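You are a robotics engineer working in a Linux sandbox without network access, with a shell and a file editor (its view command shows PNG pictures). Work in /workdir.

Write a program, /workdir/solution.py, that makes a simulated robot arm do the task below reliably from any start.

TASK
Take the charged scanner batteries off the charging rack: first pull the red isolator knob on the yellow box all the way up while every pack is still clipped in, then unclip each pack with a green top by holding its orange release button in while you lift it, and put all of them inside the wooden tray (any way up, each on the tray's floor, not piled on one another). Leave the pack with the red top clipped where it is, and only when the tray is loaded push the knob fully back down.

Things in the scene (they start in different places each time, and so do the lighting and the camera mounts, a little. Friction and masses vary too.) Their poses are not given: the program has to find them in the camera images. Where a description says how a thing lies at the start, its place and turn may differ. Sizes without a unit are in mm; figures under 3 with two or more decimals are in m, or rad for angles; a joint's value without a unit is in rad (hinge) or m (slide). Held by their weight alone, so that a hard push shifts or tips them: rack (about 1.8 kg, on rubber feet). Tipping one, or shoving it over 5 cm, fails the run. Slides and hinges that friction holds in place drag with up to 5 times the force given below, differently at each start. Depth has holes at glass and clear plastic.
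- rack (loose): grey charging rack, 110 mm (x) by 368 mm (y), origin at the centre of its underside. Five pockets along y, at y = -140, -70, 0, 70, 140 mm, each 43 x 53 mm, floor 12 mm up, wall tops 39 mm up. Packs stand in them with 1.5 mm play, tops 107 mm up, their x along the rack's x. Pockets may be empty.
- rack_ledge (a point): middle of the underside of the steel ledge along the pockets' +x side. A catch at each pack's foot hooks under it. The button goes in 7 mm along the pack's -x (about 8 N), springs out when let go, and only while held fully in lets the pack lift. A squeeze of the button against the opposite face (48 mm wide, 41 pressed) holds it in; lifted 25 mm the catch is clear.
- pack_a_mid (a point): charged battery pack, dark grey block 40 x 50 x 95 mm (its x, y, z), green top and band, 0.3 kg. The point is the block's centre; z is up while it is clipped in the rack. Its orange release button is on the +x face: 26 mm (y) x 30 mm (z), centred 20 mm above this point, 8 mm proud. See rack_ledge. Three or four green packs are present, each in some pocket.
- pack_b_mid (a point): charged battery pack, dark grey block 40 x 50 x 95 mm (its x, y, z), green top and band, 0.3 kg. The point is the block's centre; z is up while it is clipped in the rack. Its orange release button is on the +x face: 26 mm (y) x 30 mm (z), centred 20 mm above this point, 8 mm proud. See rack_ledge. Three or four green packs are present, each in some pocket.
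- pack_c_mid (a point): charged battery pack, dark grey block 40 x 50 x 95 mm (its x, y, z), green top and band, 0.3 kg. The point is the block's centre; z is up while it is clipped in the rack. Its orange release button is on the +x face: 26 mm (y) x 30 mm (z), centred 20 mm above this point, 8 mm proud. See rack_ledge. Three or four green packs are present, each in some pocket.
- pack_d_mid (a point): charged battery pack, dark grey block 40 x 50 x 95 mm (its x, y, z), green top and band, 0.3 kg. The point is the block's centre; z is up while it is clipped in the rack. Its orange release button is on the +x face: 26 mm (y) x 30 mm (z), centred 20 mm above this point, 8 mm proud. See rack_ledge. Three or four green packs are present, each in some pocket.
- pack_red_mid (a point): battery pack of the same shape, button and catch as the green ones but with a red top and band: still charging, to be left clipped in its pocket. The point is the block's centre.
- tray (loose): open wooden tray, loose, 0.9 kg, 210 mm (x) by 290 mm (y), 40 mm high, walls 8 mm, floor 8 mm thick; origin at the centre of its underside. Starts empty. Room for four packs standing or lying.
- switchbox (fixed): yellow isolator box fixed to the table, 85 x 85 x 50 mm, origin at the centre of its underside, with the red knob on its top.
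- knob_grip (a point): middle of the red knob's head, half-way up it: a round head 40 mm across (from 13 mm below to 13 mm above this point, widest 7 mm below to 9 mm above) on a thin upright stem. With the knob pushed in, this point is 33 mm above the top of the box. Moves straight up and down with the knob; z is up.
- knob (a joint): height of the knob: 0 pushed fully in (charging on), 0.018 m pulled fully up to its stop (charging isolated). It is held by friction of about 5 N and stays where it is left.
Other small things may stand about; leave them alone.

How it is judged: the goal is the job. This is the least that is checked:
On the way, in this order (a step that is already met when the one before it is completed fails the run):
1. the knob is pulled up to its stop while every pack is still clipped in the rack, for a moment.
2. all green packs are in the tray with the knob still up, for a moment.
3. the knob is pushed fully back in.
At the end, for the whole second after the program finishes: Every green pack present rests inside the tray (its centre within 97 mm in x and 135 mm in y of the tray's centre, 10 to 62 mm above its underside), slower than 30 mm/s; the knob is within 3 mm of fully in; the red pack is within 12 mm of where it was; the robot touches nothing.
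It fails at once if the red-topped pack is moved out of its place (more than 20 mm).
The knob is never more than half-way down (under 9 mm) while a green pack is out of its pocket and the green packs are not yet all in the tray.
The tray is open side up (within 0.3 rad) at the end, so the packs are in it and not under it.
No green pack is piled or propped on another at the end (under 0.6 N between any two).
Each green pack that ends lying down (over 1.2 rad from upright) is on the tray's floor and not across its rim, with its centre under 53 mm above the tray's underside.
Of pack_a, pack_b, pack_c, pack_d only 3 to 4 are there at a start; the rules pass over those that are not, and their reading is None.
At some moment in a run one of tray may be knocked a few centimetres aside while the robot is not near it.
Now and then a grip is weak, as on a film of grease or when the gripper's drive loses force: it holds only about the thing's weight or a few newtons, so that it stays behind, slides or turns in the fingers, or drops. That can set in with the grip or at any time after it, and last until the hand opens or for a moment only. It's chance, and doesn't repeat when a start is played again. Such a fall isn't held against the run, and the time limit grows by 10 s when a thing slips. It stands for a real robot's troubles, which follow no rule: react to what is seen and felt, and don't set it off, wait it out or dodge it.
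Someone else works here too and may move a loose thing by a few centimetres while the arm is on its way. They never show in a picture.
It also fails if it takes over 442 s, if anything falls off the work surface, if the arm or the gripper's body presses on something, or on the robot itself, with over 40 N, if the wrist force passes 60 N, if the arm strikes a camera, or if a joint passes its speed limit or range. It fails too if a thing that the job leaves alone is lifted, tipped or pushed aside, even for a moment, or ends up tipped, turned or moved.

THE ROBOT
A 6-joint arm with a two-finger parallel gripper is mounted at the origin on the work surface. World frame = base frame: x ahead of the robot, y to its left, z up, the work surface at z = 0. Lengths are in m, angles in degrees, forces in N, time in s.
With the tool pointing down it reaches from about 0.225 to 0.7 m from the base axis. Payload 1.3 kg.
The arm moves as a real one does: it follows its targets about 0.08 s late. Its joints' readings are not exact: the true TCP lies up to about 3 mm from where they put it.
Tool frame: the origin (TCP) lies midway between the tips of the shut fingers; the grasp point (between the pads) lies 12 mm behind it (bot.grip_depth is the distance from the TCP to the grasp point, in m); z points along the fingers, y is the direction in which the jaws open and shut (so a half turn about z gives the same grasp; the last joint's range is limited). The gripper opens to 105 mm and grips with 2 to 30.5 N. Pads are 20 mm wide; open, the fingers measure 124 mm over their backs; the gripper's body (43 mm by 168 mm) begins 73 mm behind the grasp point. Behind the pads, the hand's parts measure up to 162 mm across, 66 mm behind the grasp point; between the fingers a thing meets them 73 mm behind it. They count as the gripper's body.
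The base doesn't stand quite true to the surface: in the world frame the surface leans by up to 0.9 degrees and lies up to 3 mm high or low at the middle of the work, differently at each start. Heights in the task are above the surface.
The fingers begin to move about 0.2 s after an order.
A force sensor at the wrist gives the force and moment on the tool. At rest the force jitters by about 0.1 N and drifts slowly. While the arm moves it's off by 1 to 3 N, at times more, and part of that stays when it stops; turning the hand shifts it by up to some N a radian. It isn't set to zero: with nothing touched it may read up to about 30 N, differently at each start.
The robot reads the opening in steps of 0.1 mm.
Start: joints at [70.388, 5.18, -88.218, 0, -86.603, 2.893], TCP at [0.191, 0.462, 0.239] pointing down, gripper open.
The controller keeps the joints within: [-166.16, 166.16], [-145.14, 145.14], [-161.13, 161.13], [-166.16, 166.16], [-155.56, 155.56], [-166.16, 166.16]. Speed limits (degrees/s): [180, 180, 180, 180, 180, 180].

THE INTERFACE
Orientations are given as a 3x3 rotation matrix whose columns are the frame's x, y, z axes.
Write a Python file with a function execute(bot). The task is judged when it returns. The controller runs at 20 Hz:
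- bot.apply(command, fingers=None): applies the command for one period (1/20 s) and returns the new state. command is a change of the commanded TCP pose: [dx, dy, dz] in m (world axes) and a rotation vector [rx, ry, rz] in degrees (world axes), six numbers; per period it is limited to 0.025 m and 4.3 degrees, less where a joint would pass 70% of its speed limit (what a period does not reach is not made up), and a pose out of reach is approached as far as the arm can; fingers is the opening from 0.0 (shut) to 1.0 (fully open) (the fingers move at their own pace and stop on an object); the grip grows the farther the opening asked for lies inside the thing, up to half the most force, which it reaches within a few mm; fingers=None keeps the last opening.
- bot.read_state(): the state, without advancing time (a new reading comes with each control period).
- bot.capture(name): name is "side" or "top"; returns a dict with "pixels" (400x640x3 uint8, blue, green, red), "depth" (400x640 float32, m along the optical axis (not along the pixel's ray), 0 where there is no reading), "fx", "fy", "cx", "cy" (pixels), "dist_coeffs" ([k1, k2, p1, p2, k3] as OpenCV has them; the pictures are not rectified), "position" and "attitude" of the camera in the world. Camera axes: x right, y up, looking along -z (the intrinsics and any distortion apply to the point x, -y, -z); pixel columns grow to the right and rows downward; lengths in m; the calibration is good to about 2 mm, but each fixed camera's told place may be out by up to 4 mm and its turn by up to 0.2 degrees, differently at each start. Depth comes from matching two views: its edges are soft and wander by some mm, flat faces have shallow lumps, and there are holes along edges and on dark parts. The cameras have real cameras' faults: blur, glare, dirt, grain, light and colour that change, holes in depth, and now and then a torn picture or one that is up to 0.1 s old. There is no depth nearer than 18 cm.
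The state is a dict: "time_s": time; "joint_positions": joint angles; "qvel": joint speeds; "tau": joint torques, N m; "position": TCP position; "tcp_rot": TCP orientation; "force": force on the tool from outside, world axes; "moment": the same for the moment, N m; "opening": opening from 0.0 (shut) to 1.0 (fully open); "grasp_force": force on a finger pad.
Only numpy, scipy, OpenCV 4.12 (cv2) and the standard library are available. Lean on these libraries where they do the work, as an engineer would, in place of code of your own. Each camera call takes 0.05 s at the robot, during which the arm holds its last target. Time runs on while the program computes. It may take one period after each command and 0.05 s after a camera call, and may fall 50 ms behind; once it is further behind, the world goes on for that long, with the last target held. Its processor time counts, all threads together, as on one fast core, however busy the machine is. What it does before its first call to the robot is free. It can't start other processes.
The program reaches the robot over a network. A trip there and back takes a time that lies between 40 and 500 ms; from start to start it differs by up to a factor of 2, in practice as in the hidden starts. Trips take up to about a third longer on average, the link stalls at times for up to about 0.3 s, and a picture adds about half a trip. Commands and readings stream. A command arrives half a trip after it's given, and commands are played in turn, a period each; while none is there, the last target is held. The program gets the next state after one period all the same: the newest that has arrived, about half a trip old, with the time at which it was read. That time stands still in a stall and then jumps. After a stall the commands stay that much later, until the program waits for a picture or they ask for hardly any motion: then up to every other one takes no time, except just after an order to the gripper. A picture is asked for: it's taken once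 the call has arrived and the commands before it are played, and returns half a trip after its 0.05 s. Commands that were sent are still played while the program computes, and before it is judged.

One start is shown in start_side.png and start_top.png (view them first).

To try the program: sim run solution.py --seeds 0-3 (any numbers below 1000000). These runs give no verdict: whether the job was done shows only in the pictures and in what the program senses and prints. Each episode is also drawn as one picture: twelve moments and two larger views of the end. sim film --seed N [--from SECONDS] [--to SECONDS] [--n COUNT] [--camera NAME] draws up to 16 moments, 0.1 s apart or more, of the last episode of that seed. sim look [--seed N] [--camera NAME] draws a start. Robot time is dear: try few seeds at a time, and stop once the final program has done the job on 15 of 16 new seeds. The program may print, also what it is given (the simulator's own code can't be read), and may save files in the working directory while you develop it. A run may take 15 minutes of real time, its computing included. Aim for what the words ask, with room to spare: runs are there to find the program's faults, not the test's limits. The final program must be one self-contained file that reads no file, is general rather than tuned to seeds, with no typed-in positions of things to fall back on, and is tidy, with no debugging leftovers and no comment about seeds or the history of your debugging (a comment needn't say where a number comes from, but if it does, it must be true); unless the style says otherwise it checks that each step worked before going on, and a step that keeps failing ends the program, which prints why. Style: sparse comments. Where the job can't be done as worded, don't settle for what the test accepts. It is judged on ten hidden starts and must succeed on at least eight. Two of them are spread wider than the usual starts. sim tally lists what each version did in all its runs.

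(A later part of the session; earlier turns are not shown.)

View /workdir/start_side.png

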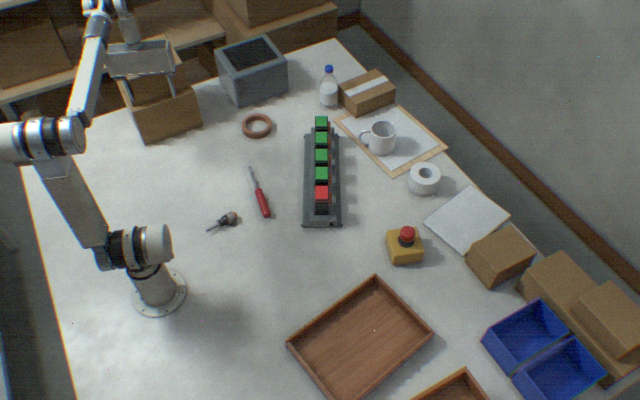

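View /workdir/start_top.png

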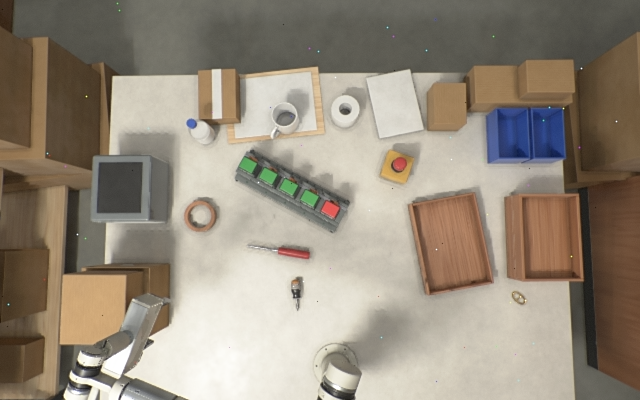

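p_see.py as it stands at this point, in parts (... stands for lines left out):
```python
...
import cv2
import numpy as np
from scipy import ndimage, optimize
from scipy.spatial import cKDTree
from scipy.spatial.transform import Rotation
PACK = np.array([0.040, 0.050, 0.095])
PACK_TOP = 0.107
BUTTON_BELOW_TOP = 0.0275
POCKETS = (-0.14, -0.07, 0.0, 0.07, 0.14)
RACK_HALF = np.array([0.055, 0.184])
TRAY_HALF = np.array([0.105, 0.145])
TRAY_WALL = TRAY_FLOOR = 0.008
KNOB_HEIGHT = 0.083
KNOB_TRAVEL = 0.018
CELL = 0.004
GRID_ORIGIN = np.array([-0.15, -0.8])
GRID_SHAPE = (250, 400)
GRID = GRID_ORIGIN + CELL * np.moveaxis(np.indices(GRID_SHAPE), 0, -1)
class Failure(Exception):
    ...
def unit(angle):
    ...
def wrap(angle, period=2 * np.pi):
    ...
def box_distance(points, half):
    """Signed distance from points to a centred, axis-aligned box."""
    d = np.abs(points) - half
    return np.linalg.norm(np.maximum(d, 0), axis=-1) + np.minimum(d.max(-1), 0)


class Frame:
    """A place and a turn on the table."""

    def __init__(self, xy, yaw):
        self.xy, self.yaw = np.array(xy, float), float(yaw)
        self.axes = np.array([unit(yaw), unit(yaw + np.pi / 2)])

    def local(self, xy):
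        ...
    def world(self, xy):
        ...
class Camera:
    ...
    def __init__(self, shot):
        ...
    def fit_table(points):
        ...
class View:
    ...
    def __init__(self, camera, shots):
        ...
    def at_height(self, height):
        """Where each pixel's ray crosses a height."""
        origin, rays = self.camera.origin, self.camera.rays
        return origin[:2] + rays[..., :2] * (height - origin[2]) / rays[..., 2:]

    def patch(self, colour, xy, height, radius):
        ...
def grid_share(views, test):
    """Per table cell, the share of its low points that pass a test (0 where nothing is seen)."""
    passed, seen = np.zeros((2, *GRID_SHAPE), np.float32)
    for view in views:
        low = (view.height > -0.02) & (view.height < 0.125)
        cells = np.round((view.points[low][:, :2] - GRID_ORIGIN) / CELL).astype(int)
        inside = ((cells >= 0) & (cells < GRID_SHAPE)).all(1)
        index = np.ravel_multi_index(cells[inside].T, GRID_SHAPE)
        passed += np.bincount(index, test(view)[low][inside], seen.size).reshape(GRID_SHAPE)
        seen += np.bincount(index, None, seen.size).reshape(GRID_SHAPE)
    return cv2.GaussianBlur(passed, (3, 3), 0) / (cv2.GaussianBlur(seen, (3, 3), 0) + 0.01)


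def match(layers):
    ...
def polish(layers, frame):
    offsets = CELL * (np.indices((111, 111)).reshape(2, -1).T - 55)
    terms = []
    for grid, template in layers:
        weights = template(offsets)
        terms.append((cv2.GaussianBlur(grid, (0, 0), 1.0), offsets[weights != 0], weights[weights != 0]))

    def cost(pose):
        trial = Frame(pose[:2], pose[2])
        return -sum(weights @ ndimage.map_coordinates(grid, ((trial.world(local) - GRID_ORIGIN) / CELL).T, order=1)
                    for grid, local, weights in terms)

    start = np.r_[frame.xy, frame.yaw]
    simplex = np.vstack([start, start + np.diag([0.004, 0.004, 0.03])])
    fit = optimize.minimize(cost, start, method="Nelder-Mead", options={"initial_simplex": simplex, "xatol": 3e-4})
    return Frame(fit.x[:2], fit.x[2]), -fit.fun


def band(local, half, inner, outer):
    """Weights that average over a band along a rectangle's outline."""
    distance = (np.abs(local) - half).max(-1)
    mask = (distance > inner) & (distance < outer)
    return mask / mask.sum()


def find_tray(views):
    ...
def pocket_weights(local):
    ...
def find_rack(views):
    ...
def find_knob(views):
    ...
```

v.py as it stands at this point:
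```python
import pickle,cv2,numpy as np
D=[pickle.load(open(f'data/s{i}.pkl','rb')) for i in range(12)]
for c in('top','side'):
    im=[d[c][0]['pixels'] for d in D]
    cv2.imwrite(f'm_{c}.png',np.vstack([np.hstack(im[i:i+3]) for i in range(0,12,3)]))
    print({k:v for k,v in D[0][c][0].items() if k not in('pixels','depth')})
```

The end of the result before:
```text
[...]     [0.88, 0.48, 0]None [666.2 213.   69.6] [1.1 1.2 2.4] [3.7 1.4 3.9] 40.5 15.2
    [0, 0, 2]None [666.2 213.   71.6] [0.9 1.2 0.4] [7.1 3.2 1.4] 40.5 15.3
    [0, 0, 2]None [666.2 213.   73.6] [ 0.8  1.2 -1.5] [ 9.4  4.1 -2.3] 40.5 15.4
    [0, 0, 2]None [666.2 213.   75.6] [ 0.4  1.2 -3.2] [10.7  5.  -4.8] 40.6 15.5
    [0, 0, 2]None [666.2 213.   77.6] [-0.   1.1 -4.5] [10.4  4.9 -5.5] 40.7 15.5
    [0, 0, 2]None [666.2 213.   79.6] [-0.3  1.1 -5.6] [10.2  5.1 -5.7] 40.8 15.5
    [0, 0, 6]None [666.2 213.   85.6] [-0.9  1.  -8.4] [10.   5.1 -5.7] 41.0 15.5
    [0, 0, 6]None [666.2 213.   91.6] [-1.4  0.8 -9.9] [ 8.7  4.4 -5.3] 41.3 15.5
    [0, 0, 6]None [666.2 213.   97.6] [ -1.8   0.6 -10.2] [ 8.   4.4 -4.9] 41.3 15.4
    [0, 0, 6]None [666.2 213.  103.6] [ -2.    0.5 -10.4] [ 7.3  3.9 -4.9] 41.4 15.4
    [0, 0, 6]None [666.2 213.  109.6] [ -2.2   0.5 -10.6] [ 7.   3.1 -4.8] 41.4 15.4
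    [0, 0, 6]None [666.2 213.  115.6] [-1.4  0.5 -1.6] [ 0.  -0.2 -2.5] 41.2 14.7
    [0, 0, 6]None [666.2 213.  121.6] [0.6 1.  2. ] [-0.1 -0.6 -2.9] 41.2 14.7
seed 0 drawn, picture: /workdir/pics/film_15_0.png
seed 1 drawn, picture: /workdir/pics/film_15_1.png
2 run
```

```bash
cd /workdir; cat > solution.py <<'E'
"""Isolate the charger, move the green packs from the rack to the tray, and switch on again.

Points are (x, y, height above the table) in m; angles are in rad.
"""
from collections import namedtuple
from itertools import product

import cv2
import numpy as np
from scipy import ndimage, optimize
from scipy.spatial.transform import Rotation

PACK_HALF = np.array([0.020, 0.025, 0.0475])
PACK_TOP = 0.107
PACK_BAND = 0.012
BUTTON_BELOW_TOP = 0.0275
BUTTON_PROUD = 0.008
POCKETS = (-0.14, -0.07, 0.0, 0.07, 0.14)
RACK_HALF = np.array([0.055, 0.184])
POCKET_ROW_HALF = np.array([0.035, 0.184])
TRAY_HALF = np.array([0.105, 0.145])
TRAY_BOARD = 0.008
TRAY_HEIGHT = 0.040
TRAY_SLOT = np.array([0.042, 0.075])
KNOB_HEIGHT = 0.083
KNOB_HALF_HEAD = 0.013
KNOB_TRAVEL = 0.018

PERIOD = 0.05
TIME_LIMIT = 442
SHOULDER = np.array([0, 0, 0.223])
WRIST_TO_TCP = 0.284
WRIST_REACH = 0.792
GRIP_DEPTH = 0.0115
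FULL_OPENING = 0.105
SQUEEZE_OPENING = 0.026
TRAVEL_HEIGHT = 0.21
PARK = np.array([0.23, 0.16, 0.27])
UP = np.array([0.0, 0.0, 1.0])

CELL = 0.004
GRID_ORIGIN = np.array([-0.15, -0.8])
GRID_SHAPE = (250, 400)
GRID = GRID_ORIGIN + CELL * np.moveaxis(np.indices(GRID_SHAPE), 0, -1)
TEMPLATE = CELL * (np.moveaxis(np.indices((111, 111)), 0, -1) - 55)

Grasp = namedtuple("Grasp", "tcp rot opening depth")


class Failure(Exception):
    """The job can't be carried on."""


class Setback(Exception):
    """A step went wrong and may be tried again."""


# ---------------------------------------------------------------- geometry

def wrap(angle, period=2 * np.pi):
    return (angle + period / 2) % period - period / 2


def bearing(vector):
    return np.arctan2(vector[1], vector[0])


def turn(rotvec):
    return Rotation.from_rotvec(rotvec).as_matrix()


def lean(direction):
    """Rotation vector that takes the vertical to a direction."""
    axis = np.cross(UP, direction)
    size = np.linalg.norm(axis)
    return axis * np.arctan2(size, direction[2]) / max(size, 1e-12)


def pointing_down(yaw):
    return turn(UP * yaw) @ np.diag([1.0, -1.0, -1.0])


def arc(start, end, shares):
    """Points on the way from start to end that swings about the robot's base."""
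    a, b = (np.r_[np.hypot(*p[:2]), bearing(p), p[2:]] for p in (start, end))
    way = a + np.outer(shares, b - a)
    return np.c_[way[:, 0] * np.cos(way[:, 1]), way[:, 0] * np.sin(way[:, 1]), way[:, 2:]]


def box_distance(points, half):
    """Signed distance from points to a centred, axis-aligned box."""
    d = np.abs(points) - half
    return np.linalg.norm(np.maximum(d, 0), axis=-1) + np.minimum(d.max(-1), 0)


def grow(mask, pixels):
    return cv2.dilate(mask.astype(np.uint8), np.ones((2 * pixels + 1,) * 2, np.uint8)) > 0


def sample(grid, xy):
    return ndimage.map_coordinates(grid, ((xy - GRID_ORIGIN) / CELL).T, order=1)


def cell_index(points):
    cells = np.round((points[:, :2] - GRID_ORIGIN) / CELL).astype(int)
    return np.ravel_multi_index(cells.T, GRID_SHAPE, mode="clip")


class Box:
    def __init__(self, centre, rot, half=PACK_HALF):
        self.centre, self.rot, self.half = np.array(centre, float), rot, np.array(half, float)
        self.upright_axis = np.abs(rot[2]).argmax()
        self.up = rot[:, self.upright_axis] * np.sign(rot[2, self.upright_axis])
        self.tilt = np.arccos(min(self.up[2], 1))
        self.bottom = self.centre[2] - np.abs(rot[2]) @ self.half

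    def distance(self, points):
        return box_distance((points - self.centre) @ self.rot, self.half)

    def surface(self):
        ticks = [np.linspace(-h, h, int(h / 0.004) + 2) for h in self.half]
        local = np.stack(np.meshgrid(*ticks), -1).reshape(-1, 3)
        return local[box_distance(local, self.half) > -1e-6] @ self.rot.T + self.centre

    def cast(self, origin, rays):
        """Depth at which each ray meets the box, infinite where it misses."""
        start = (origin - self.centre) @ self.rot
        near, far = -np.inf, np.inf
        for axis in range(3):
            inverse = 1 / (rays @ self.rot[:, axis] + 1e-12)
            middle, span = -start[axis] * inverse, self.half[axis] * np.abs(inverse)
            near, far = np.maximum(near, middle - span), np.minimum(far, middle + span)
        return np.where(near < far, near, np.inf)


class Frame:
    """A place and a turn on the table."""

    def __init__(self, xy, yaw):
        self.xy, self.yaw = np.array(xy, float), float(yaw)
        self.rot = turn(UP * yaw)

    def local(self, xy):
        return (xy - self.xy) @ self.rot[:2, :2]

    def world(self, xy):
        return np.asarray(xy) @ self.rot[:2, :2].T + self.xy

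    def block(self, xy, half, top, bottom=0.0):
        return Box([*self.world(xy), (top + bottom) / 2], self.rot, [*half, (top - bottom) / 2])


def rack_boxes(rack):
    return [rack.block((0, 0), RACK_HALF, 0.012), rack.block((0, 0), POCKET_ROW_HALF, 0.039)]


def seated_pack(rack, pocket):
    return rack.block((0, pocket), PACK_HALF[:2], PACK_TOP, PACK_TOP - 2 * PACK_HALF[2])


def tray_walls(tray):
    (x, y), t = TRAY_HALF, TRAY_BOARD / 2
    return [tray.block(side * np.array(middle), half, TRAY_HEIGHT)
            for side in (-1, 1) for middle, half in (((x - t, 0), (t, y)), ((0, y - t), (x, t)))]


# ---------------------------------------------------------------- seeing

class Camera:
    """A fixed camera's rays, in coordinates levelled to the table as that camera sees it."""

    def __init__(self, shot):
        matrix = np.array([[shot["fx"], 0, shot["cx"]], [0, shot["fy"], shot["cy"]], [0, 0, 1]])
        rows, cols = np.indices(shot["depth"].shape, float)
        flat = cv2.undistortPoints(np.dstack([cols, rows]).reshape(-1, 1, 2), matrix,
                                   np.asarray(shot["dist_coeffs"], float)).reshape(*rows.shape, 2)
        rays = np.dstack([flat[..., 0], -flat[..., 1], -np.ones_like(rows)]) @ np.asarray(shot["attitude"]).T
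        origin = np.array(shot["position"], float)
        self.table = self.fit_table((origin + rays * shot["depth"][..., None])[shot["depth"] > 0])
        rays[..., 2] -= rays[..., :2] @ self.table[:2]
        origin[2] -= origin[:2] @ self.table[:2] + self.table[2]
        self.rays, self.origin = rays, origin
        self.table_depth = -origin[2] / rays[..., 2]

    @staticmethod
    def fit_table(points):
        points = points[(np.abs(points[:, 2]) < 0.03) & (points[:, 0] > 0) & (np.hypot(*points[:, :2].T) < 0.7)]
        terms = np.c_[points[:, :2], np.ones(len(points))]
        plane = np.array([0, 0, np.median(points[:, 2])])
        for tolerance in (0.015, 0.008, 0.006, 0.005, 0.005, 0.005, 0.005):
            near = np.abs(terms @ plane - points[:, 2]) < tolerance
            plane = np.linalg.lstsq(terms[near], points[near, 2], rcond=None)[0]
        return plane

    def at_height(self, height):
        """Where each pixel's ray crosses a height."""
        return self.origin[:2] + self.rays[..., :2] * (height - self.origin[2]) / self.rays[..., 2:]


class View:
    """The median of a few shots of one camera: points, and colours balanced on the table."""

    def __init__(self, camera, shots):
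        self.camera = camera
        depths = np.sort([np.where(s["depth"] > 0, s["depth"], np.nan) for s in shots], axis=0)
        count = np.isfinite(depths).sum(0)
        self.depth = np.take_along_axis(depths, np.array([(count - 1) // 2, count // 2]), 0).mean(0)
        self.points = camera.origin + camera.rays * self.depth[..., None]
        self.height = self.points[..., 2]
        pixels = cv2.medianBlur(np.median([s["pixels"] for s in shots], axis=0).astype(np.uint8), 3)
        table = (np.abs(self.height) < 0.004) & self.within((0, 0), 0.65)
        blue, green, red = np.moveaxis(pixels / np.median(pixels[table], axis=0), -1, 0)
        light = (blue + green + red) / 3 + 0.1
        self.green = (green - np.maximum(red, blue)) / light
        self.red = (red - green - np.abs(green - blue)) / light
        self.yellow = (np.minimum(red, green) - blue) / light
        self.brown = (red - blue) / light

    def within(self, xy, radius):
        return np.hypot(self.points[..., 0] - xy[0], self.points[..., 1] - xy[1]) < radius

    def patch(self, colour, xy, height):
        """Centre of the coloured patch at about xy, or None."""
        plane = self.camera.at_height(height)
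        distance = np.linalg.norm(plane - xy, axis=-1)
        strength = getattr(self, colour)
        peak = np.percentile(strength[distance < 0.018], 75)
        if peak < 0.07:
            return None
        labels, _ = ndimage.label((strength > peak / 2) & (distance < 0.04))
        core = labels[(distance < 0.018) & (labels > 0)]
        return plane[labels == np.bincount(core).argmax()].mean(0)


def grid_share(views, test):
    """Per table cell, the share of its low points that pass a test (0 where nothing is seen)."""
    passed, seen = np.zeros((2, *GRID_SHAPE), np.float32)
    for view in views:
        low = (view.height > -0.02) & (view.height < 0.125)
        index = cell_index(view.points[low])
        passed += np.bincount(index, test(view)[low], seen.size).reshape(GRID_SHAPE)
        seen += np.bincount(index, None, seen.size).reshape(GRID_SHAPE)
    return cv2.GaussianBlur(passed, (3, 3), 0) / (cv2.GaussianBlur(seen, (3, 3), 0) + 0.01)


def match(layers):
    """Best frame and its score for (grid, template) pairs; a template weighs the frame's points."""
    best, start = -np.inf, None
    for yaw in np.radians(np.arange(-90, 90, 4)):
        local = Frame((0, 0), yaw).local(TEMPLATE)
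        score = sum(cv2.filter2D(grid, -1, np.float32(template(local)), borderType=cv2.BORDER_CONSTANT)
                    for grid, template in layers)
        if score.max() > best:
            best, start = score.max(), np.r_[GRID[np.unravel_index(score.argmax(), GRID_SHAPE)], yaw]
    terms = [(cv2.GaussianBlur(grid, (0, 0), 1.0), template(TEMPLATE)) for grid, template in layers]

    def cost(pose):
        frame = Frame(pose[:2], pose[2])
        return -sum(weights[weights != 0] @ sample(grid, frame.world(TEMPLATE[weights != 0]))
                    for grid, weights in terms)

    simplex = np.vstack([start, start + np.diag([CELL, CELL, 0.03])])
    fit = optimize.minimize(cost, start, method="Nelder-Mead", options={"initial_simplex": simplex, "xatol": 5e-4})
    return Frame(fit.x[:2], fit.x[2]), -fit.fun


def band(local, half, inner, outer):
    """Weights that average over a band along a rectangle's outline."""
    distance = np.maximum(np.abs(local[..., 0]) - half[0], np.abs(local[..., 1]) - half[1])
    mask = (distance > inner) & (distance < outer)
    return mask / mask.sum()


def pocket_weights(local):
    mask = (np.abs(local[..., 0]) < PACK_HALF[0]) * sum(np.abs(local[..., 1] - y) < PACK_HALF[1] for y in POCKETS)
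    return mask / mask.sum()


def same_way(frame, earlier):
    """Resolve a frame's half-turn ambiguity by an earlier sighting."""
    return Frame(frame.xy, earlier.yaw + wrap(frame.yaw - earlier.yaw, np.pi)) if earlier else frame


def find_tray(views, earlier):
    rim = grid_share(views, lambda v: (v.height > 0.017) & (v.height < 0.048))
    floor = grid_share(views, lambda v: (v.height < 0.017) & (v.brown > 0.15))
    tray, score = match([
        (rim, lambda p: band(p, TRAY_HALF, -0.010, 0.002)
         - (band(p, TRAY_HALF, -0.034, -0.018) + band(p, TRAY_HALF, 0.010, 0.022)) / 2),
        (floor, lambda p: band(p, TRAY_HALF, -1, -0.014) / 2)])
    if score < 0.5:
        raise Setback("the tray is not to be seen")
    return same_way(tray, earlier)


def find_rack(views, earlier):
    walls = grid_share(views, lambda v: v.height > 0.026)
    tops = grid_share(views, lambda v: (v.height > 0.09) & ((v.green > 0.05) | (v.red > 0.15)))
    rack, score = match([
        (walls, lambda p: band(p, POCKET_ROW_HALF, -0.014, 0) - band(p, POCKET_ROW_HALF, 0.012, 0.028)),
        (tops, pocket_weights)])
    if score < 0.5:
        raise Setback("the rack is not to be seen")
    return same_way(rack, earlier)


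def read_pockets(views, rack):
    """Colour of the pack in each pocket that has one seated in it."""
    colours = {}
    for pocket in POCKETS:
        xy = rack.world((0, pocket))
        tops = [v.within(xy, 0.014) & (v.height > 0.06) & (v.height < 0.2) for v in views]
        heights = views[0].height[tops[0]]
        if len(heights) > 25 and abs(np.median(heights) - PACK_TOP) < 0.008:
            balance = np.concatenate([(v.green - v.red)[top] for v, top in zip(views, tops)]).mean()
            if abs(balance) > 0.1:
                colours[pocket] = "green" if balance > 0 else "red"
    return colours


def refine_rack(views, rack, colours):
    """Fit the rack to the packs' coloured tops, which are sharper than its outline in depth."""
    pairs = []
    for pocket, colour in colours.items():
        patches = (v.patch(colour, rack.world((0, pocket)), PACK_TOP - 0.002) for v in views)
        seen = next((p for p in patches if p is not None), None)
        if seen is not None:
            pairs.append(((0, pocket), seen))
    if not pairs:
        return rack
    local, seen = np.array(pairs).swapaxes(0, 1)
    pose = optimize.least_squares(
        lambda p: np.r_[(Frame(p[:2], p[2]).world(local) - seen).ravel(), 0.07 * (p[2] - rack.yaw)],
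        np.r_[rack.xy, rack.yaw], loss="soft_l1", f_scale=0.002).x
    return Frame(pose[:2], pose[2])


def find_knob(views):
    head = grid_share(views, lambda v: (v.height > 0.07) & (v.red > 0.1))
    box = grid_share(views, lambda v: (np.abs(v.height - 0.05) < 0.012) & (v.yellow > 0.12))
    radius = CELL * np.hypot(*(np.indices((23, 23)) - 11))
    disc, ring = radius < 0.018, (radius > 0.026) & (radius < 0.042)
    score = cv2.filter2D(head, -1, disc / disc.sum()) * cv2.filter2D(box, -1, ring / ring.sum())
    rough = GRID[np.unravel_index(score.argmax(), GRID_SHAPE)]
    patches = [p for p in (v.patch("red", rough, KNOB_HEIGHT) for v in views) if p is not None]
    if score.max() < 0.05 or not patches:
        raise Setback("the knob is not to be seen")
    return np.mean(patches, axis=0)


def knob_top(views, xy):
    """Apparent height of the knob's top; only its changes are meaningful."""
    heights = np.concatenate([v.height[v.within(xy, 0.011) & (v.height > 0.07) & (v.height < 0.14)] for v in views])
    if len(heights) < 10:
        raise Setback("the knob is hidden")
    return np.median(heights)


def render(camera, boxes):
    return np.min([box.cast(camera.origin, camera.rays) for box in boxes], axis=0)


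def fit_pack(views, backdrops, seed):
    """Pose of the pack near a point on its top, by rendering a box against depth and colour."""
    windows = []
    for view, backdrop in zip(views, backdrops):
        miss = np.linalg.norm(view.camera.at_height(seed[2] - 0.025) - seed[:2], axis=-1)
        window = tuple(slice(max(i - 28, 0), i + 29) for i in np.unravel_index(miss.argmin(), miss.shape))
        valid = np.isfinite(view.depth[window]) & ~grow(view.height[window] > 0.2, 3)
        green = cv2.GaussianBlur(np.clip(view.green[window] / max(view.green[window].max(), 0.2), 0, 1), (0, 0), 1)
        windows.append((view.camera.origin, view.camera.rays[window].copy(), backdrop[window], valid,
                        view.depth[window], green))

    def posed(x, rot):
        return Box(x[:3] * 0.002, turn(x[3:] * 0.06) @ rot)

    def residuals(x, rot):
        pack, parts = posed(x, rot), []
        for origin, rays, backdrop, valid, depth, green in windows:
            model = np.minimum(pack.cast(origin, rays), backdrop)
            along = (origin - pack.centre) @ pack.rot[:, 2] + model * (rays @ pack.rot[:, 2])
            cap = (model < backdrop) & (along > PACK_HALF[2] - PACK_BAND)
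            parts.append((cv2.GaussianBlur(model, (0, 0), 1.5) - depth)[valid] / 0.01)
            parts.append((0.85 * cv2.GaussianBlur(cap.astype(float), (0, 0), 1.3) - green)[valid] * 3)
        return np.concatenate(parts)

    def jacobian(x, rot):
        return np.transpose([residuals(x + step, rot) - residuals(x - step, rot) for step in np.eye(6) / 2])

    starts = []
    for pitch, roll in ((0, 0), (180, 0), *product((45, 90, 120), (0, 90))):
        trials = []
        for yaw in range(0, 360, 30):
            rot = Rotation.from_euler("ZYZ", (yaw, pitch, roll), degrees=True).as_matrix()
            x = (seed - UP * (PACK_HALF / (np.abs(rot[2]) + 1e-9)).min()) / 0.002
            trials.append((np.hypot(1, residuals(x, rot)).sum(), x, rot))
        starts += sorted(trials, key=lambda t: t[0])[:2]
    fits = [(optimize.least_squares(residuals, x, jacobian, loss="soft_l1", ftol=2e-3, max_nfev=15, args=(rot,)), rot)
            for _, x, rot in sorted(starts, key=lambda t: t[0])[:5]]
    fit, rot = min(fits, key=lambda f: f[0].cost)
    return posed(fit.x, rot)


class Scene:
    """What is known of the table, brought up to date by each survey."""

    def __init__(self, bot):
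        self.bot = bot
        shots = self.shoot(3)
        self.cameras = [Camera(s[0]) for s in shots]
        self.table = np.mean([c.table for c in self.cameras], axis=0)
        self.align_cameras(self.develop(shots))
        self.views = self.develop(shots)
        self.knob = find_knob(self.views)
        self.knob_in = knob_top(self.views, self.knob)
        self.rack = self.tray = None
        colours = self.locate_fixtures()
        reds = [pocket for pocket in colours if colours[pocket] == "red"]
        self.count = len(colours) - len(reds)
        if len(reds) != 1 or self.count < 3:
            raise Setback(f"{len(reds)} red and {self.count} green packs are seen in the rack")
        self.red_pocket = reds[0]
        self.seat_packs(colours)
        self.backdrops = [
            np.where(self.covered(v.camera) | ~(v.height > 0.008), v.camera.table_depth, v.depth) for v in self.views]

    def shoot(self, count):
        return list(zip(*([self.bot.capture(name) for name in ("top", "side")] for _ in range(count))))

    def develop(self, shots):
        return [View(camera, s) for camera, s in zip(self.cameras, shots)]

    def look(self, count):
        return self.develop(self.shoot(count))

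    def align_cameras(self, views):
        """Split the cameras' disagreement between them."""
        rack = find_rack(views, None)
        marks = [(c, rack.world((0, p)), PACK_TOP - 0.002) for p, c in read_pockets(views, rack).items()]
        marks.append(("red", find_knob(views), KNOB_HEIGHT))
        sightings = ([v.patch(*mark) for v in views] for mark in marks)
        gaps = [side - top for top, side in sightings if top is not None and side is not None]
        if gaps:
            for camera, share in zip(self.cameras, (0.45, -0.55)):
                camera.origin[:2] += share * np.median(gaps, axis=0)

    def locate_fixtures(self):
        self.knob_rise = knob_top(self.views, self.knob) - self.knob_in
        self.tray = find_tray(self.views, self.tray)
        rack = find_rack(self.views, self.rack)
        colours = read_pockets(self.views, rack)
        self.rack = refine_rack(self.views, rack, colours)
        return colours

    def seat_packs(self, colours):
        self.seated = [seated_pack(self.rack, p) for p in colours if p != self.red_pocket and colours[p] == "green"]
        self.loose = []

    def boxes(self, without=None):
        things = [*rack_boxes(self.rack), *tray_walls(self.tray), seated_pack(self.rack, self.red_pocket),
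                  Frame(self.knob, 0).block((0, 0), (0.02, 0.02), KNOB_HEIGHT + KNOB_HALF_HEAD + KNOB_TRAVEL)]
        return things + [pack for pack in self.seated + self.loose if pack is not without]

    def covered(self, camera):
        """Pixels on or next to the modelled things."""
        floor = self.tray.block((0, 0), TRAY_HALF, TRAY_BOARD)
        return grow(np.isfinite(render(camera, self.boxes() + [floor])), 4)

    def survey(self):
        """Find the rack, the tray and every green pack; the arm must be out of the way."""
        self.views = self.look(3)
        self.seat_packs(self.locate_fixtures())
        known = [np.minimum(b, render(c, self.boxes())) for b, c in zip(self.backdrops, self.cameras)]
        while len(self.seated) + len(self.loose) < self.count:
            pack = fit_pack(self.views, known, self.unexplained(known[0]))
            known = [np.minimum(k, render(c, [pack])) for k, c in zip(known, self.cameras)]
            self.loose.append(pack)
        top = self.views[0]
        raised = ndimage.binary_opening(top.height > 0.01, np.ones((2, 2)))
        arm = grow(top.height > PARK[2] - 0.03, 5)
        self.clutter = top.points[raised & top.within((0, 0), 0.95) & ~arm & ~self.covered(top.camera)]

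    def unexplained(self, known):
        """A point on top of the bulkiest thing that the known depth does not account for."""
        top = self.views[0]
        extra = ((ndimage.minimum_filter(known, 3) - top.depth > 0.018) & (top.height > 0.028)
                 & top.within((0, 0), 0.9) & ~top.within((0, 0), 0.15) & ~grow(top.height > 0.2, 8))
        bulk = cv2.GaussianBlur(extra.astype(np.float32), (0, 0), 6)
        if bulk.max() < 0.3:
            raise Setback("a green pack is not to be seen")
        labels, _ = ndimage.label(bulk > 0.9 * bulk.max())
        return np.median(top.points[grow(labels == labels.flat[bulk.argmax()], 2) & extra], axis=0)

    def obstacles(self, without, xy, radius):
        points = np.vstack([self.clutter] + [box.surface() for box in self.boxes(without)])
        return points[np.linalg.norm(points[:, :2] - xy, axis=1) < radius]

    def has_moved(self, pack):
        """Whether the cameras now see past the surfaces that were at and around a pack."""
        gone = 0
        for before, now in zip(self.views, self.look(1)):
            lower = before.within(pack.centre, 0.16) & (before.height < 0.16) & (now.height < before.height - 0.022)
            gone += ndimage.binary_opening(lower & ~grow(before.height > 0.2, 8), np.ones((2, 2))).sum()
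        return gone > 50

    def stowed(self, pack):
        """Whether a pack rests flat on the tray's floor."""
        inside = (np.abs(self.tray.local(pack.surface()[:, :2])) < TRAY_HALF).all()
        return inside and pack.tilt < 0.2 and pack.centre[2] < TRAY_BOARD + pack.half[pack.upright_axis] + 0.013

    def crowded(self, pack):
        return any(other.distance(pack.surface()).min() < BUTTON_PROUD for other in self.loose if other is not pack)


# ---------------------------------------------------------------- planning

def twist(tcp, rot):
    """About the angle that the last joint needs for a pose."""
    return wrap(bearing(turn(-lean(-rot[:, 2])) @ rot[:, 0]) - bearing(tcp))


def reachable(tcp, rot):
    wrist = tcp - WRIST_TO_TCP * rot[:, 2] - SHOULDER
    return np.linalg.norm(wrist) < WRIST_REACH and np.hypot(*wrist[:2]) > 0.2 and abs(twist(tcp, rot)) < 2.4


def ceiling(tcp, rot):
    """Greatest height to which a pose can be raised."""
    wrist = tcp - WRIST_TO_TCP * rot[:, 2] - SHOULDER
    return tcp[2] - wrist[2] + np.sqrt(max(WRIST_REACH ** 2 - wrist[:2] @ wrist[:2], 0))


def hand_clearance(points, tcp, rot, opening):
    """Room around the hand; its body is given a wider berth than its fingers."""
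    local = (points - tcp) @ rot
    local[:, 1] = np.abs(local[:, 1])
    fingers = box_distance(local - (0, opening / 2 + 0.005, -0.04), (0.011, 0.005, 0.04))
    body = box_distance(local - (0, 0, -0.138), (0.022, 0.084, 0.06))
    return min(fingers.min(initial=1), body.min(initial=1) / 2)


def plan_grasp(scene, pack, blocked):
    """The best grasp from above and its clearance; grasps like the blocked ones are avoided."""
    points = scene.obstacles(pack, pack.centre[:2], 0.16)
    points = np.vstack([points - pack.up * rise for rise in (0, 0.03, 0.06)])
    points = points[points[:, 2] > 0]
    standing = pack.upright_axis == 2
    axes = [axis for axis in range(3) if axis != pack.upright_axis]
    in_pocket = standing and box_distance(scene.rack.local(pack.centre[:2]), POCKET_ROW_HALF) < -0.01
    if in_pocket:
        axes = [max(axes, key=lambda axis: abs(pack.rot[:, axis] @ scene.rack.rot[:, 0]))]
    full_depth = BUTTON_BELOW_TOP + GRIP_DEPTH if standing else 0.028
    options = []
    for axis, sign, tilt, (raised, shift), narrower in product(
            axes, (1, -1), (0, 0.25, -0.25, 0.5, -0.5),
            [(0, 0), (0.006, 0)] if standing else product((0, 0.01), (0, 0.02, -0.02)), (0, 0.012)):
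        if axis == 2 and (shift or narrower) or in_pocket and narrower:
            continue
        jaws = sign * pack.rot[:, axis]
        fingers = turn(jaws * tilt) @ -pack.up
        rot = np.column_stack([np.cross(jaws, fingers), jaws, fingers])
        depth = full_depth - raised
        tcp = (pack.centre + shift * pack.rot[:, 2] + GRIP_DEPTH * fingers
               + (pack.half[pack.upright_axis] - depth + GRIP_DEPTH) * pack.up)
        if fingers[2] > -0.65 or not reachable(tcp + 0.06 * UP, rot):
            continue
        opening = (0.080, 0.076, FULL_OPENING)[0 if in_pocket else axis] - narrower
        room = min(hand_clearance(points, tcp, rot, opening), 0.012 if axis < 2 else 0.002)
        repeats = sum(np.linalg.norm(g.tcp - tcp) < 0.012 and abs(g.rot[:, 1] @ jaws) > 0.9 for g in blocked)
        score = (room - 0.006 * abs(tilt) - 0.2 * raised - 0.1 * abs(shift) - 0.3 * narrower
                 - 0.0003 * abs(twist(tcp, rot)) - 0.004 * repeats)
        options.append((score, Grasp(tcp, rot, opening, depth), room))
    if not options:
        raise Setback("a pack is out of reach")
    return max(options, key=lambda option: option[0])[1:]


def plan_place(scene, pack, grasp):
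    """TCP pose that sets a held pack flat on a free part of the tray's floor."""
    points = scene.obstacles(pack, scene.tray.xy, 0.25)
    points = points[points[:, 2] > 0.025]
    level = turn(-lean(pack.up))
    square = scene.tray.yaw - bearing(level @ grasp.rot[:, 1])
    height = TRAY_BOARD + pack.half[pack.upright_axis]
    options = []
    for quarter, x, y in product(range(4), np.arange(-4, 5) / 3, np.arange(-4, 5) / 3):
        yaw = wrap(square + quarter * np.pi / 2)
        change = turn(UP * yaw) @ level
        local = TRAY_SLOT * (x, y)
        centre = np.r_[scene.tray.world(local), height]
        tcp, rot = centre + change @ (grasp.tcp - pack.centre), change @ grasp.rot
        if reachable(tcp + 0.1 * UP, rot):
            # The tray's quarters are filled from the far side, so that no pack is carried over another.
            merit = (0.01 * np.linalg.norm(centre[:2] - scene.rack.xy) - 0.2 * np.linalg.norm(np.abs(local) - TRAY_SLOT)
                     - 0.001 * abs(twist(tcp, rot) - twist(grasp.tcp, grasp.rot)))
            options.append((merit, tcp, rot, Box(centre, change @ pack.rot)))
    ample, best, choice = 0.018, -np.inf, None
    for merit, tcp, rot, placed in sorted(options, key=lambda option: -option[0]):
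        if merit + 2 * ample <= best:
            break
        room = min(ample, placed.distance(points).min(), 0.008 + hand_clearance(points, tcp, rot, grasp.opening - 0.01))
        if room > 0.003 and merit + 2 * room > best:
            best, choice = merit + 2 * room, (tcp, rot)
    if choice is None:
        raise Setback("there is no free place within reach in the tray")
    return choice


def plan_carry(scene, pack, start, end):
    """A point to pass through that keeps a pack over bare table, and the height its underside needs."""
    points = scene.obstacles(pack, (0, 0), 1)
    heights = np.zeros(GRID_SHAPE, np.float32)
    np.maximum.at(heights.reshape(-1), cell_index(points), points[:, 2])
    under_pack, under_hand = (cv2.dilate(heights, cv2.getStructuringElement(cv2.MORPH_ELLIPSE, (size, size)))
                              for size in (31, 53))
    needed = np.maximum(under_pack, under_hand - 0.09)
    options = []
    for offset in product(np.linspace(-0.12, 0.12, 7), repeat=2):
        via = arc(start, end, [0.5])[0] + offset
        via *= np.clip(np.hypot(*via), 0.28, 0.66) / np.hypot(*via)
        path = np.vstack([arc(a, b, np.linspace(0, 1, 25)) for a, b in ((start, via), (via, end))])
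        below = sample(needed, path)
        cost = np.linalg.norm(np.diff(path, axis=0), axis=1) @ (1 + 2 * (below[1:] > 0.005)) + 3 * below.max()
        options.append((cost, via, max(below.max(), TRAY_HEIGHT) + 0.04))
    return min(options, key=lambda option: option[0])[1:]


# ---------------------------------------------------------------- moving

class Arm:
    """Keeps track of the commanded pose, and moves with the link's delay in mind."""

    def __init__(self, bot, table):
        self.bot, self.table = bot, table
        self.lag = self.measure_lag()
        self.state = bot.read_state()
        self.target, self.rot = self.position, np.array(self.state["tcp_rot"])
        self.zero = np.array(self.state["force"])

    def measure_lag(self):
        """A picture takes about as long as a command needs to show in the readings."""
        times = []
        for _ in range(4):
            self.bot.capture("top")
            times.append(self.bot.apply(np.zeros(6))["time_s"])
        return np.clip(np.median(np.diff(times)), 0.25, 0.9)

    @property
    def position(self):
        position = np.array(self.state["position"])
        return position - UP * (self.table @ np.r_[position[:2], 1])

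    @property
    def force(self):
        return self.state["force"] - self.zero

    @property
    def opening(self):
        return self.state["opening"] * FULL_OPENING

    @property
    def time(self):
        return self.state["time_s"]

    def empty(self):
        return self.opening < SQUEEZE_OPENING + 0.006

    def step(self, target=None, rot=None, opening=None):
        target = self.target if target is None else target
        rot = self.rot if rot is None else rot
        shift = target - self.target
        shift[2] += self.table[:2] @ shift[:2]
        spin = Rotation.from_matrix(rot @ self.rot.T).as_rotvec(degrees=True)
        self.state = self.bot.apply(np.r_[shift, spin], None if opening is None else opening / FULL_OPENING)
        self.target, self.rot = target, rot

    def settle(self, extra=0.0):
        """Wait until the readings show the result of all commands so far."""
        until = self.time + self.lag + extra
        while self.time < until or (np.abs(self.state["qvel"]).max() > 1 and self.time < until + 1):
            self.step()

    def tare(self):
        readings = []
        for _ in range(3):
            self.step()
            readings.append(self.state["force"])
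        self.zero = np.mean(readings, axis=0)

    def open(self, opening):
        self.step(opening=min(opening, FULL_OPENING))
        self.settle(0.4)

    def glide(self, goal, rot=None, speed=0.2, stop=lambda: False):
        """Move smoothly through free space, no higher than the arm reaches."""
        rot = self.rot if rot is None else rot
        goal = np.r_[goal[:2], min(goal[2], ceiling(goal, rot))]
        a, b = (np.r_[lean(-r[:, 2]), twist(p, r)] for p, r in ((self.target, self.rot), (goal, rot)))
        length = np.linalg.norm(goal - self.target)
        duration = max(length / speed, 2.5 * np.sqrt(length), np.linalg.norm(b - a), PERIOD,
                       abs(bearing(goal) - bearing(self.target)))
        shares = (1 - np.cos(np.linspace(0, np.pi, int(duration / PERIOD) + 2)[1:])) / 2
        for share, point in zip(shares, arc(self.target, goal, shares)):
            angles = a + share * (b - a)
            self.step(point, turn(angles[:3]) @ pointing_down(bearing(point) + angles[3]))
            if stop():
                return

    def rise(self, height, **options):
        if height > self.target[2]:
            self.glide(np.r_[self.target[:2], height], **options)

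    def arrive(self):
        """Come to rest at the target, making up whatever the controller left out."""
        goal, rot = self.target, self.rot
        for _ in range(3):
            self.settle()
            actual = np.array(self.state["tcp_rot"])
            if np.linalg.norm(self.position - goal) < 0.006 and Rotation.from_matrix(actual @ rot.T).magnitude() < 0.03:
                return self.tare()
            self.target, self.rot = self.position, actual
            self.glide(goal, rot, speed=0.05)
        raise Setback("the arm does not reach its target")

    def travel(self, goal, rot, opening):
        """Go to above a goal, clear of everything on the table."""
        self.rise(TRAVEL_HEIGHT)
        self.step(opening=opening)
        self.glide(np.r_[goal[:2], max(goal[2], TRAVEL_HEIGHT)], rot)

    def give_way(self, gain):
        """One period's sideways step that eases the force on the tool."""
        force = self.force * (1, 1, 0)
        size = np.linalg.norm(force)
        return force / max(size, 1e-9) * np.clip(gain * (size - 1), 0, 0.004) * PERIOD

    def stroke(self, shift, speed, stop, gain=0.0):
        """Creep along a line, pausing while the link stalls. True if stopped before the end."""
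        count = max(int(np.linalg.norm(shift) / (speed * PERIOD)), 1)
        times = [-1.0, -1.0]
        for _ in range(count):
            self.step(self.target + shift / count + self.give_way(gain))
            while self.time == times[-2]:
                self.step()
            times.append(self.time)
            if stop():
                return True
        return False

    def squeeze(self):
        """Shut the fingers slowly, letting the hand centre itself on what they meet."""
        jaws = self.rot[:, 1]
        for opening in np.arange(self.opening - 0.008, SQUEEZE_OPENING, -0.012 * PERIOD):
            self.step(self.target + jaws * (jaws @ self.give_way(0.0012)), opening=opening)
            if self.state["grasp_force"] > 12:
                break
        self.step(opening=SQUEEZE_OPENING)
        self.settle(0.1)

    def slide_to_stop(self, direction, limit):
        """Drive a dragging slide up or down. True if it met a stop within a travel limit."""
        start = mark = self.position[2]
        drags = []

        def done():
            nonlocal mark
            load = -direction * self.force[2]
            if direction * (self.position[2] - mark) > 0.0006:
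                mark = self.position[2]
                if load > 2:
                    drags.append(load)
            return load > min(np.median(drags[-8:]) + 7 if len(drags) > 8 else np.inf, 31) or overrun()

        def overrun():
            return direction * (self.position[2] - start) > limit

        return self.stroke(UP * direction * (limit + 0.025), 0.007, done, gain=0.0003) and not overrun()


# ---------------------------------------------------------------- the job

def attempt(what, action, tries):
    for _ in range(tries):
        try:
            return action()
        except Setback as setback:
            print(f"Could not {what}: {setback}")
    raise Failure(f"could not {what} in {tries} tries")


class Job:
    def __init__(self, bot):
        self.scene = attempt("make out the scene", lambda: Scene(bot), 4)
        self.arm = Arm(bot, self.scene.table)
        self.blocked = []

    def run(self):
        attempt("pull the knob up", self.pull_knob, 5)
        for _ in range(3 * self.scene.count):
            if self.next_pack() is None:
                break
            attempt("move a pack", self.move_pack, 6)
        if not self.loaded():
            raise Failure("the packs do not come to rest on the tray's floor")
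        attempt("push the knob in", self.push_knob, 3)
        if not self.loaded():
            raise Failure("a pack no longer rests on the tray's floor")

    def survey(self):
        """Move the arm out of the way and look; each further try looks past it from another side."""
        swings = iter((0, 0.5, -1.2, 0))

        def look():
            park = turn(UP * next(swings)) @ PARK
            self.arm.travel(park, pointing_down(bearing(park)), None)
            self.arm.arrive()
            self.scene.survey()

        attempt("survey the table", look, 4)

    def need_time(self, seconds):
        if self.arm.time + seconds > TIME_LIMIT:
            raise Failure("time has run out")

    def over_knob(self, opening):
        """Bring the fingertips to just above the knob."""
        self.need_time(15)
        above = np.r_[self.scene.knob, KNOB_HEIGHT + KNOB_HALF_HEAD + self.scene.knob_rise + 0.011]
        self.arm.travel(above, pointing_down(bearing(above)), opening)
        self.arm.glide(above)
        self.arm.arrive()

    def reach_in(self, goal):
        """Lower the open fingers around a thing. False if they met something on the way."""
        arm, start = self.arm, self.arm.target

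        def touched():
            return np.linalg.norm(arm.force) > 6

        if not arm.stroke(goal - start, 0.02, touched):
            arm.settle()
        if touched():
            arm.glide(start)
            return False
        return True

    def pull_knob(self):
        arm, scene = self.arm, self.scene
        was_up = scene.knob_rise > KNOB_TRAVEL - 0.003
        self.over_knob(0.068)
        at_stop = False
        if self.reach_in(np.r_[scene.knob, KNOB_HEIGHT + scene.knob_rise - GRIP_DEPTH - 0.002]):
            arm.squeeze()
            at_stop = not arm.empty() and arm.slide_to_stop(1, KNOB_TRAVEL + 0.008)
            arm.open(0.068)
        self.survey()
        if scene.knob_rise < KNOB_TRAVEL - 0.004 or not (at_stop or was_up):
            raise Setback(f"it is {1000 * scene.knob_rise:.0f} mm up; stop felt: {at_stop}")

    def push_knob(self):
        self.over_knob(0.0)
        at_stop = self.arm.slide_to_stop(-1, self.scene.knob_rise + 0.022)
        self.survey()
        if self.scene.knob_rise > 0.004 or not at_stop:
            raise Setback(f"it is {1000 * self.scene.knob_rise:.0f} mm up; stop felt: {at_stop}")

    def loaded(self):
        return not self.scene.seated and all(map(self.scene.stowed, self.scene.loose))

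    def next_pack(self):
        """Strays come first unless hemmed in, then the rack's packs, then any that crowd each other."""
        scene = self.scene

        def room(pack):
            try:
                return plan_grasp(scene, pack, self.blocked)[1]
            except Setback:
                return -np.inf

        strays = sorted((p for p in scene.loose if not scene.stowed(p)), key=lambda p: -p.centre[2])
        queue = ([p for p in strays if room(p) > 0.001]
                 + sorted(scene.seated, key=lambda p: (room(p) < 0.001, np.linalg.norm(p.centre[:2] - scene.tray.xy)))
                 + [p for p in scene.loose if scene.crowded(p) and room(p) > 0.003] + strays)
        return queue[0] if queue else None

    def move_pack(self):
        pack = self.next_pack()
        if pack is None:
            return
        self.need_time(35)
        if self.scene.knob_rise < KNOB_TRAVEL / 2:
            raise Failure("the knob has gone down before the tray is loaded")
        try:
            grasp, _ = plan_grasp(self.scene, pack, self.blocked)
            tcp, rot = plan_place(self.scene, pack, grasp)
            route = self.route(pack, grasp, tcp)
            self.pick(pack, grasp)
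            self.carry(route, rot)
            self.place(tcp, rot)
        finally:
            self.survey()

    def route(self, pack, grasp, goal):
        """TCP waypoints from above a pack to above its place; they leave the rack sideways."""
        rack, start = self.scene.rack, grasp.tcp[:2]
        if box_distance(rack.local(start), RACK_HALF) < 0 and pack in self.scene.seated:
            side = rack.rot[:2, 0] * -np.sign(rack.rot[:2, 0] @ start)
            start = start + 0.075 * side
        via, underside = plan_carry(self.scene, pack, start, goal[:2])
        height = max(underside, pack.bottom + 0.04) + grasp.tcp[2] - pack.bottom
        return [np.r_[xy, height] for xy in (grasp.tcp[:2], start, via, goal[:2])]

    def pick(self, pack, grasp):
        arm = self.arm
        above = grasp.tcp + pack.up * (grasp.depth + 0.012)
        arm.travel(above, grasp.rot, grasp.opening)
        arm.glide(above + 0.015 * UP)
        if self.scene.has_moved(pack):
            raise Setback("things have moved since the last look")
        arm.glide(above)
        arm.arrive()
        if not self.reach_in(grasp.tcp):
            self.blocked.append(grasp)
            raise Setback("the fingers met something on the way down")
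        arm.squeeze()
        gripped = arm.target
        if arm.empty() or arm.state["grasp_force"] < 9:
            problem = "the grip is empty or weak"
        elif pack in self.scene.seated and arm.opening > 0.043:
            problem = "the button did not go in"
        elif arm.stroke(0.036 * UP, 0.014, lambda: arm.force[2] < -13 or arm.empty(), gain=0.0006):
            problem = "it slipped out of the fingers" if arm.empty() else "it is stuck"
            if not arm.empty():
                arm.glide(np.r_[arm.target[:2], gripped[2]], speed=0.02, stop=lambda: arm.force[2] > 5)
        else:
            return
        arm.open(grasp.opening)
        arm.glide(above)
        raise Setback(problem)

    def check_held(self):
        if self.arm.empty():
            raise Setback("it dropped on the way")

    def carry(self, route, rot):
        arm = self.arm
        lifted, clear, via, over = route
        arm.glide(np.r_[arm.target[:2], lifted[2]], stop=arm.empty)
        for goal, attitude in ((clear, None), (via, turn(UP * (bearing(via) - bearing(over))) @ rot), (over, rot)):
            self.check_held()
            arm.glide(goal, attitude, stop=arm.empty)

    def place(self, tcp, rot):
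        """Set the held pack down by touch, following the tray if that has been moved."""
        arm, planned, hover = self.arm, self.scene.tray, self.arm.target[2]

        def landed():
            return arm.force[2] > 4.5 or arm.empty()

        for last_try in (False, True):
            self.check_held()
            tray = attempt("find the tray", lambda: find_tray(self.scene.look(1), planned), 4)
            goal = np.r_[tray.world(planned.local(tcp[:2])), tcp[2]]
            arm.glide(np.r_[goal[:2], hover], turn(UP * (tray.yaw - planned.yaw)) @ rot)
            self.check_held()
            arm.glide(goal + 0.045 * UP, stop=arm.empty)
            arm.arrive()
            self.check_held()
            early = arm.stroke(-0.037 * UP, 0.02, landed)
            if not early:
                arm.stroke(-0.035 * UP, 0.007, landed)
            if not early or last_try:
                break
            arm.rise(hover)
        self.check_held()
        arm.glide(np.r_[arm.target[:2], arm.position[2] - 0.001])
        arm.open(arm.opening + 0.024)
        arm.rise(arm.target[2] + 0.05, speed=0.08)


def execute(bot):
    cv2.setNumThreads(1)
    try:
        Job(bot).run()
        print("Done: the green packs are in the tray and the knob is back in.")
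    except Failure as failure:
        print(f"Stopped: {failure}.")
E
cat > dbg_tail.py <<'E'

import pickle,time as _t
np.set_printoptions(precision=1,suppress=True,linewidth=200)
_sv=Scene.survey; _sh=Scene.shoot
def sh(self,n):
    r=_sh(self,n)
    if n==3: self.last=r; self.first=getattr(self,'first',r)
    return r
Scene.shoot=sh
def sv(self):
    t=_t.process_time()
    try: _sv(self)
    finally:
        self.n=getattr(self,'n',0)+1
        tag='%.4f'%self.first[0][0]['position'][0]
        if self.n==1: print('tag',tag); pickle.dump(self.first,open(f'/workdir/data/r{tag}_0.pkl','wb'))
        pickle.dump(self.last,open(f'/workdir/data/r{tag}_{self.n}.pkl','wb'))
    print('S%d t=%.0f cpu=%.1f rise=%.1f'%(self.n,self.bot.read_state()['time_s'],_t.process_time()-t,self.knob_rise*1e3),'rack',self.rack.xy*1e3,'%.1f'%np.degrees(self.rack.yaw),'tray',self.tray.xy*1e3,'seated',len(self.seated),
      *['|%s ax%d t%.0f %s'%((np.r_[self.tray.local(p.centre[:2]),p.centre[2]]*1e3).round().astype(int),p.upright_axis,np.degrees(p.tilt),'ok' if self.stowed(p) else 'STRAY') for p in self.loose])
Scene.survey=sv
_st=Arm.step
def st(self,*a,**k):
    _st(self,*a,**k); f=self.force
    if np.linalg.norm(f)>np.linalg.norm(getattr(self,'pk',0)): self.pk=f
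Arm.step=st
def wrapf(name):
    f=getattr(Arm,name)
    def g(self,*a,**k):
        p=self.position; self.pk=np.zeros(3); r=f(self,*a,**k)
        if name!='stroke' or a[1]==0.014 or (r and not k): print('   ',name,'t=%.0f'%self.time,r,'d',(self.position-p)*1e3,'h %.1f'%(self.position[2]*1e3),'peak',self.pk,'open %.1f gf %.1f'%(self.opening*1e3,self.state['grasp_force']))
        return r
    setattr(Arm,name,g)
for n in('squeeze','slide_to_stop','stroke'): wrapf(n)
_pk=Job.pick
def pk(self,pack,g):
    print('  pick',g.tcp*1e3,'tilt %.0f'%np.degrees(np.arccos(min(1,-g.rot[2,2]))),g.opening,round(g.depth,3),'room %.1f'%(plan_grasp(self.scene,pack,self.blocked)[1]*1e3),'lag %.2f'%self.arm.lag); _pk(self,pack,g)
Job.pick=pk
E
cat > t2.py <<'E'
from solution import *
import pickle,time
np.set_printoptions(precision=1,suppress=True,linewidth=200)
cv2.setNumThreads(1)
class B:
    def __init__(s,d): s.d=d;s.n={'top':0,'side':0}
    def capture(s,c): s.n[c]+=1; return s.d[c][s.n[c]%3]
for i in range(12):
    sc=Scene(B(pickle.load(open(f'data/s{i}.pkl','rb'))));t=time.time();sc.survey();t1=time.time()
    o=[]
    for p in sc.seated:
        g,r=plan_grasp(sc,p,[]);tcp,rot=plan_place(sc,p,g);j=Job.__new__(Job);j.scene=sc;ro=j.route(p,g,tcp)
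        o.append((round(r*1e3),round(np.degrees(np.arccos(min(1,-g.rot[2,2])))),round(ro[0][2]*1e3),round(np.hypot(*g.tcp[:2])*1e3)))
    print(i,sc.count,sc.red_pocket,o,sc.tray.local(tcp[:2])*1e3,round(sc.knob_in*1e3),round(t1-t,1),round((time.time()-t1)/sc.count,2))
E
python3 t2.py
```

```text
0 3 -0.07 [(12, 0, 136, 536), (12, 0, 136, 534), (12, 0, 136, 567)] [-42. -75.] 97 1.5 0.1
1 4 -0.14 [(12, 0, 136, 700), (12, 0, 136, 690), (12, 0, 136, 688), (12, 0, 136, 692)] [-42. -75.] 93 1.4 0.09
2 3 0.14 [(12, 0, 136, 518), (12, 0, 203, 550), (12, 0, 203, 633)] [-42. -75.] 92 1.4 0.09
3 3 -0.07 [(12, 0, 136, 484), (12, 0, 203, 553), (12, 0, 203, 645)] [-42. -75.] 94 1.5 0.09
4 3 0.14 [(12, 0, 136, 528), (12, 0, 203, 569), (12, 0, 203, 664)] [-42. -75.] 92 1.4 0.09
5 3 -0.14 [(12, 0, 136, 496), (12, 0, 136, 493), (12, 0, 136, 499)] [ 42. -75.] 94 1.5 0.09
6 4 0.0 [(12, 0, 136, 685), (12, 0, 136, 678), (12, 0, 136, 686), (12, 0, 138, 701)] [ 42. -75.] 96 1.5 0.09
7 4 0.07 [(12, 0, 136, 538), (12, 0, 136, 529), (12, 0, 138, 529), (12, 0, 203, 556)] [-42. -75.] 92 1.4 0.09
8 3 0.0 [(12, 0, 136, 607), (12, 0, 136, 600), (12, 0, 165, 612)] [-42. -75.] 95 1.3 0.08
9 3 0.0 [(12, 0, 136, 542), (12, 0, 136, 548), (12, 0, 203, 586)] [-42. -75.] 93 1.3 0.08
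10 3 -0.07 [(12, 0, 136, 497), (12, 0, 203, 574), (12, 0, 203, 621)] [-42. -75.] 95 1.4 0.1
11 3 0.07 [(12, 0, 136, 578), (12, 0, 136, 578), (12, 0, 136, 587)] [-42.  75.] 95 1.3 0.08
```

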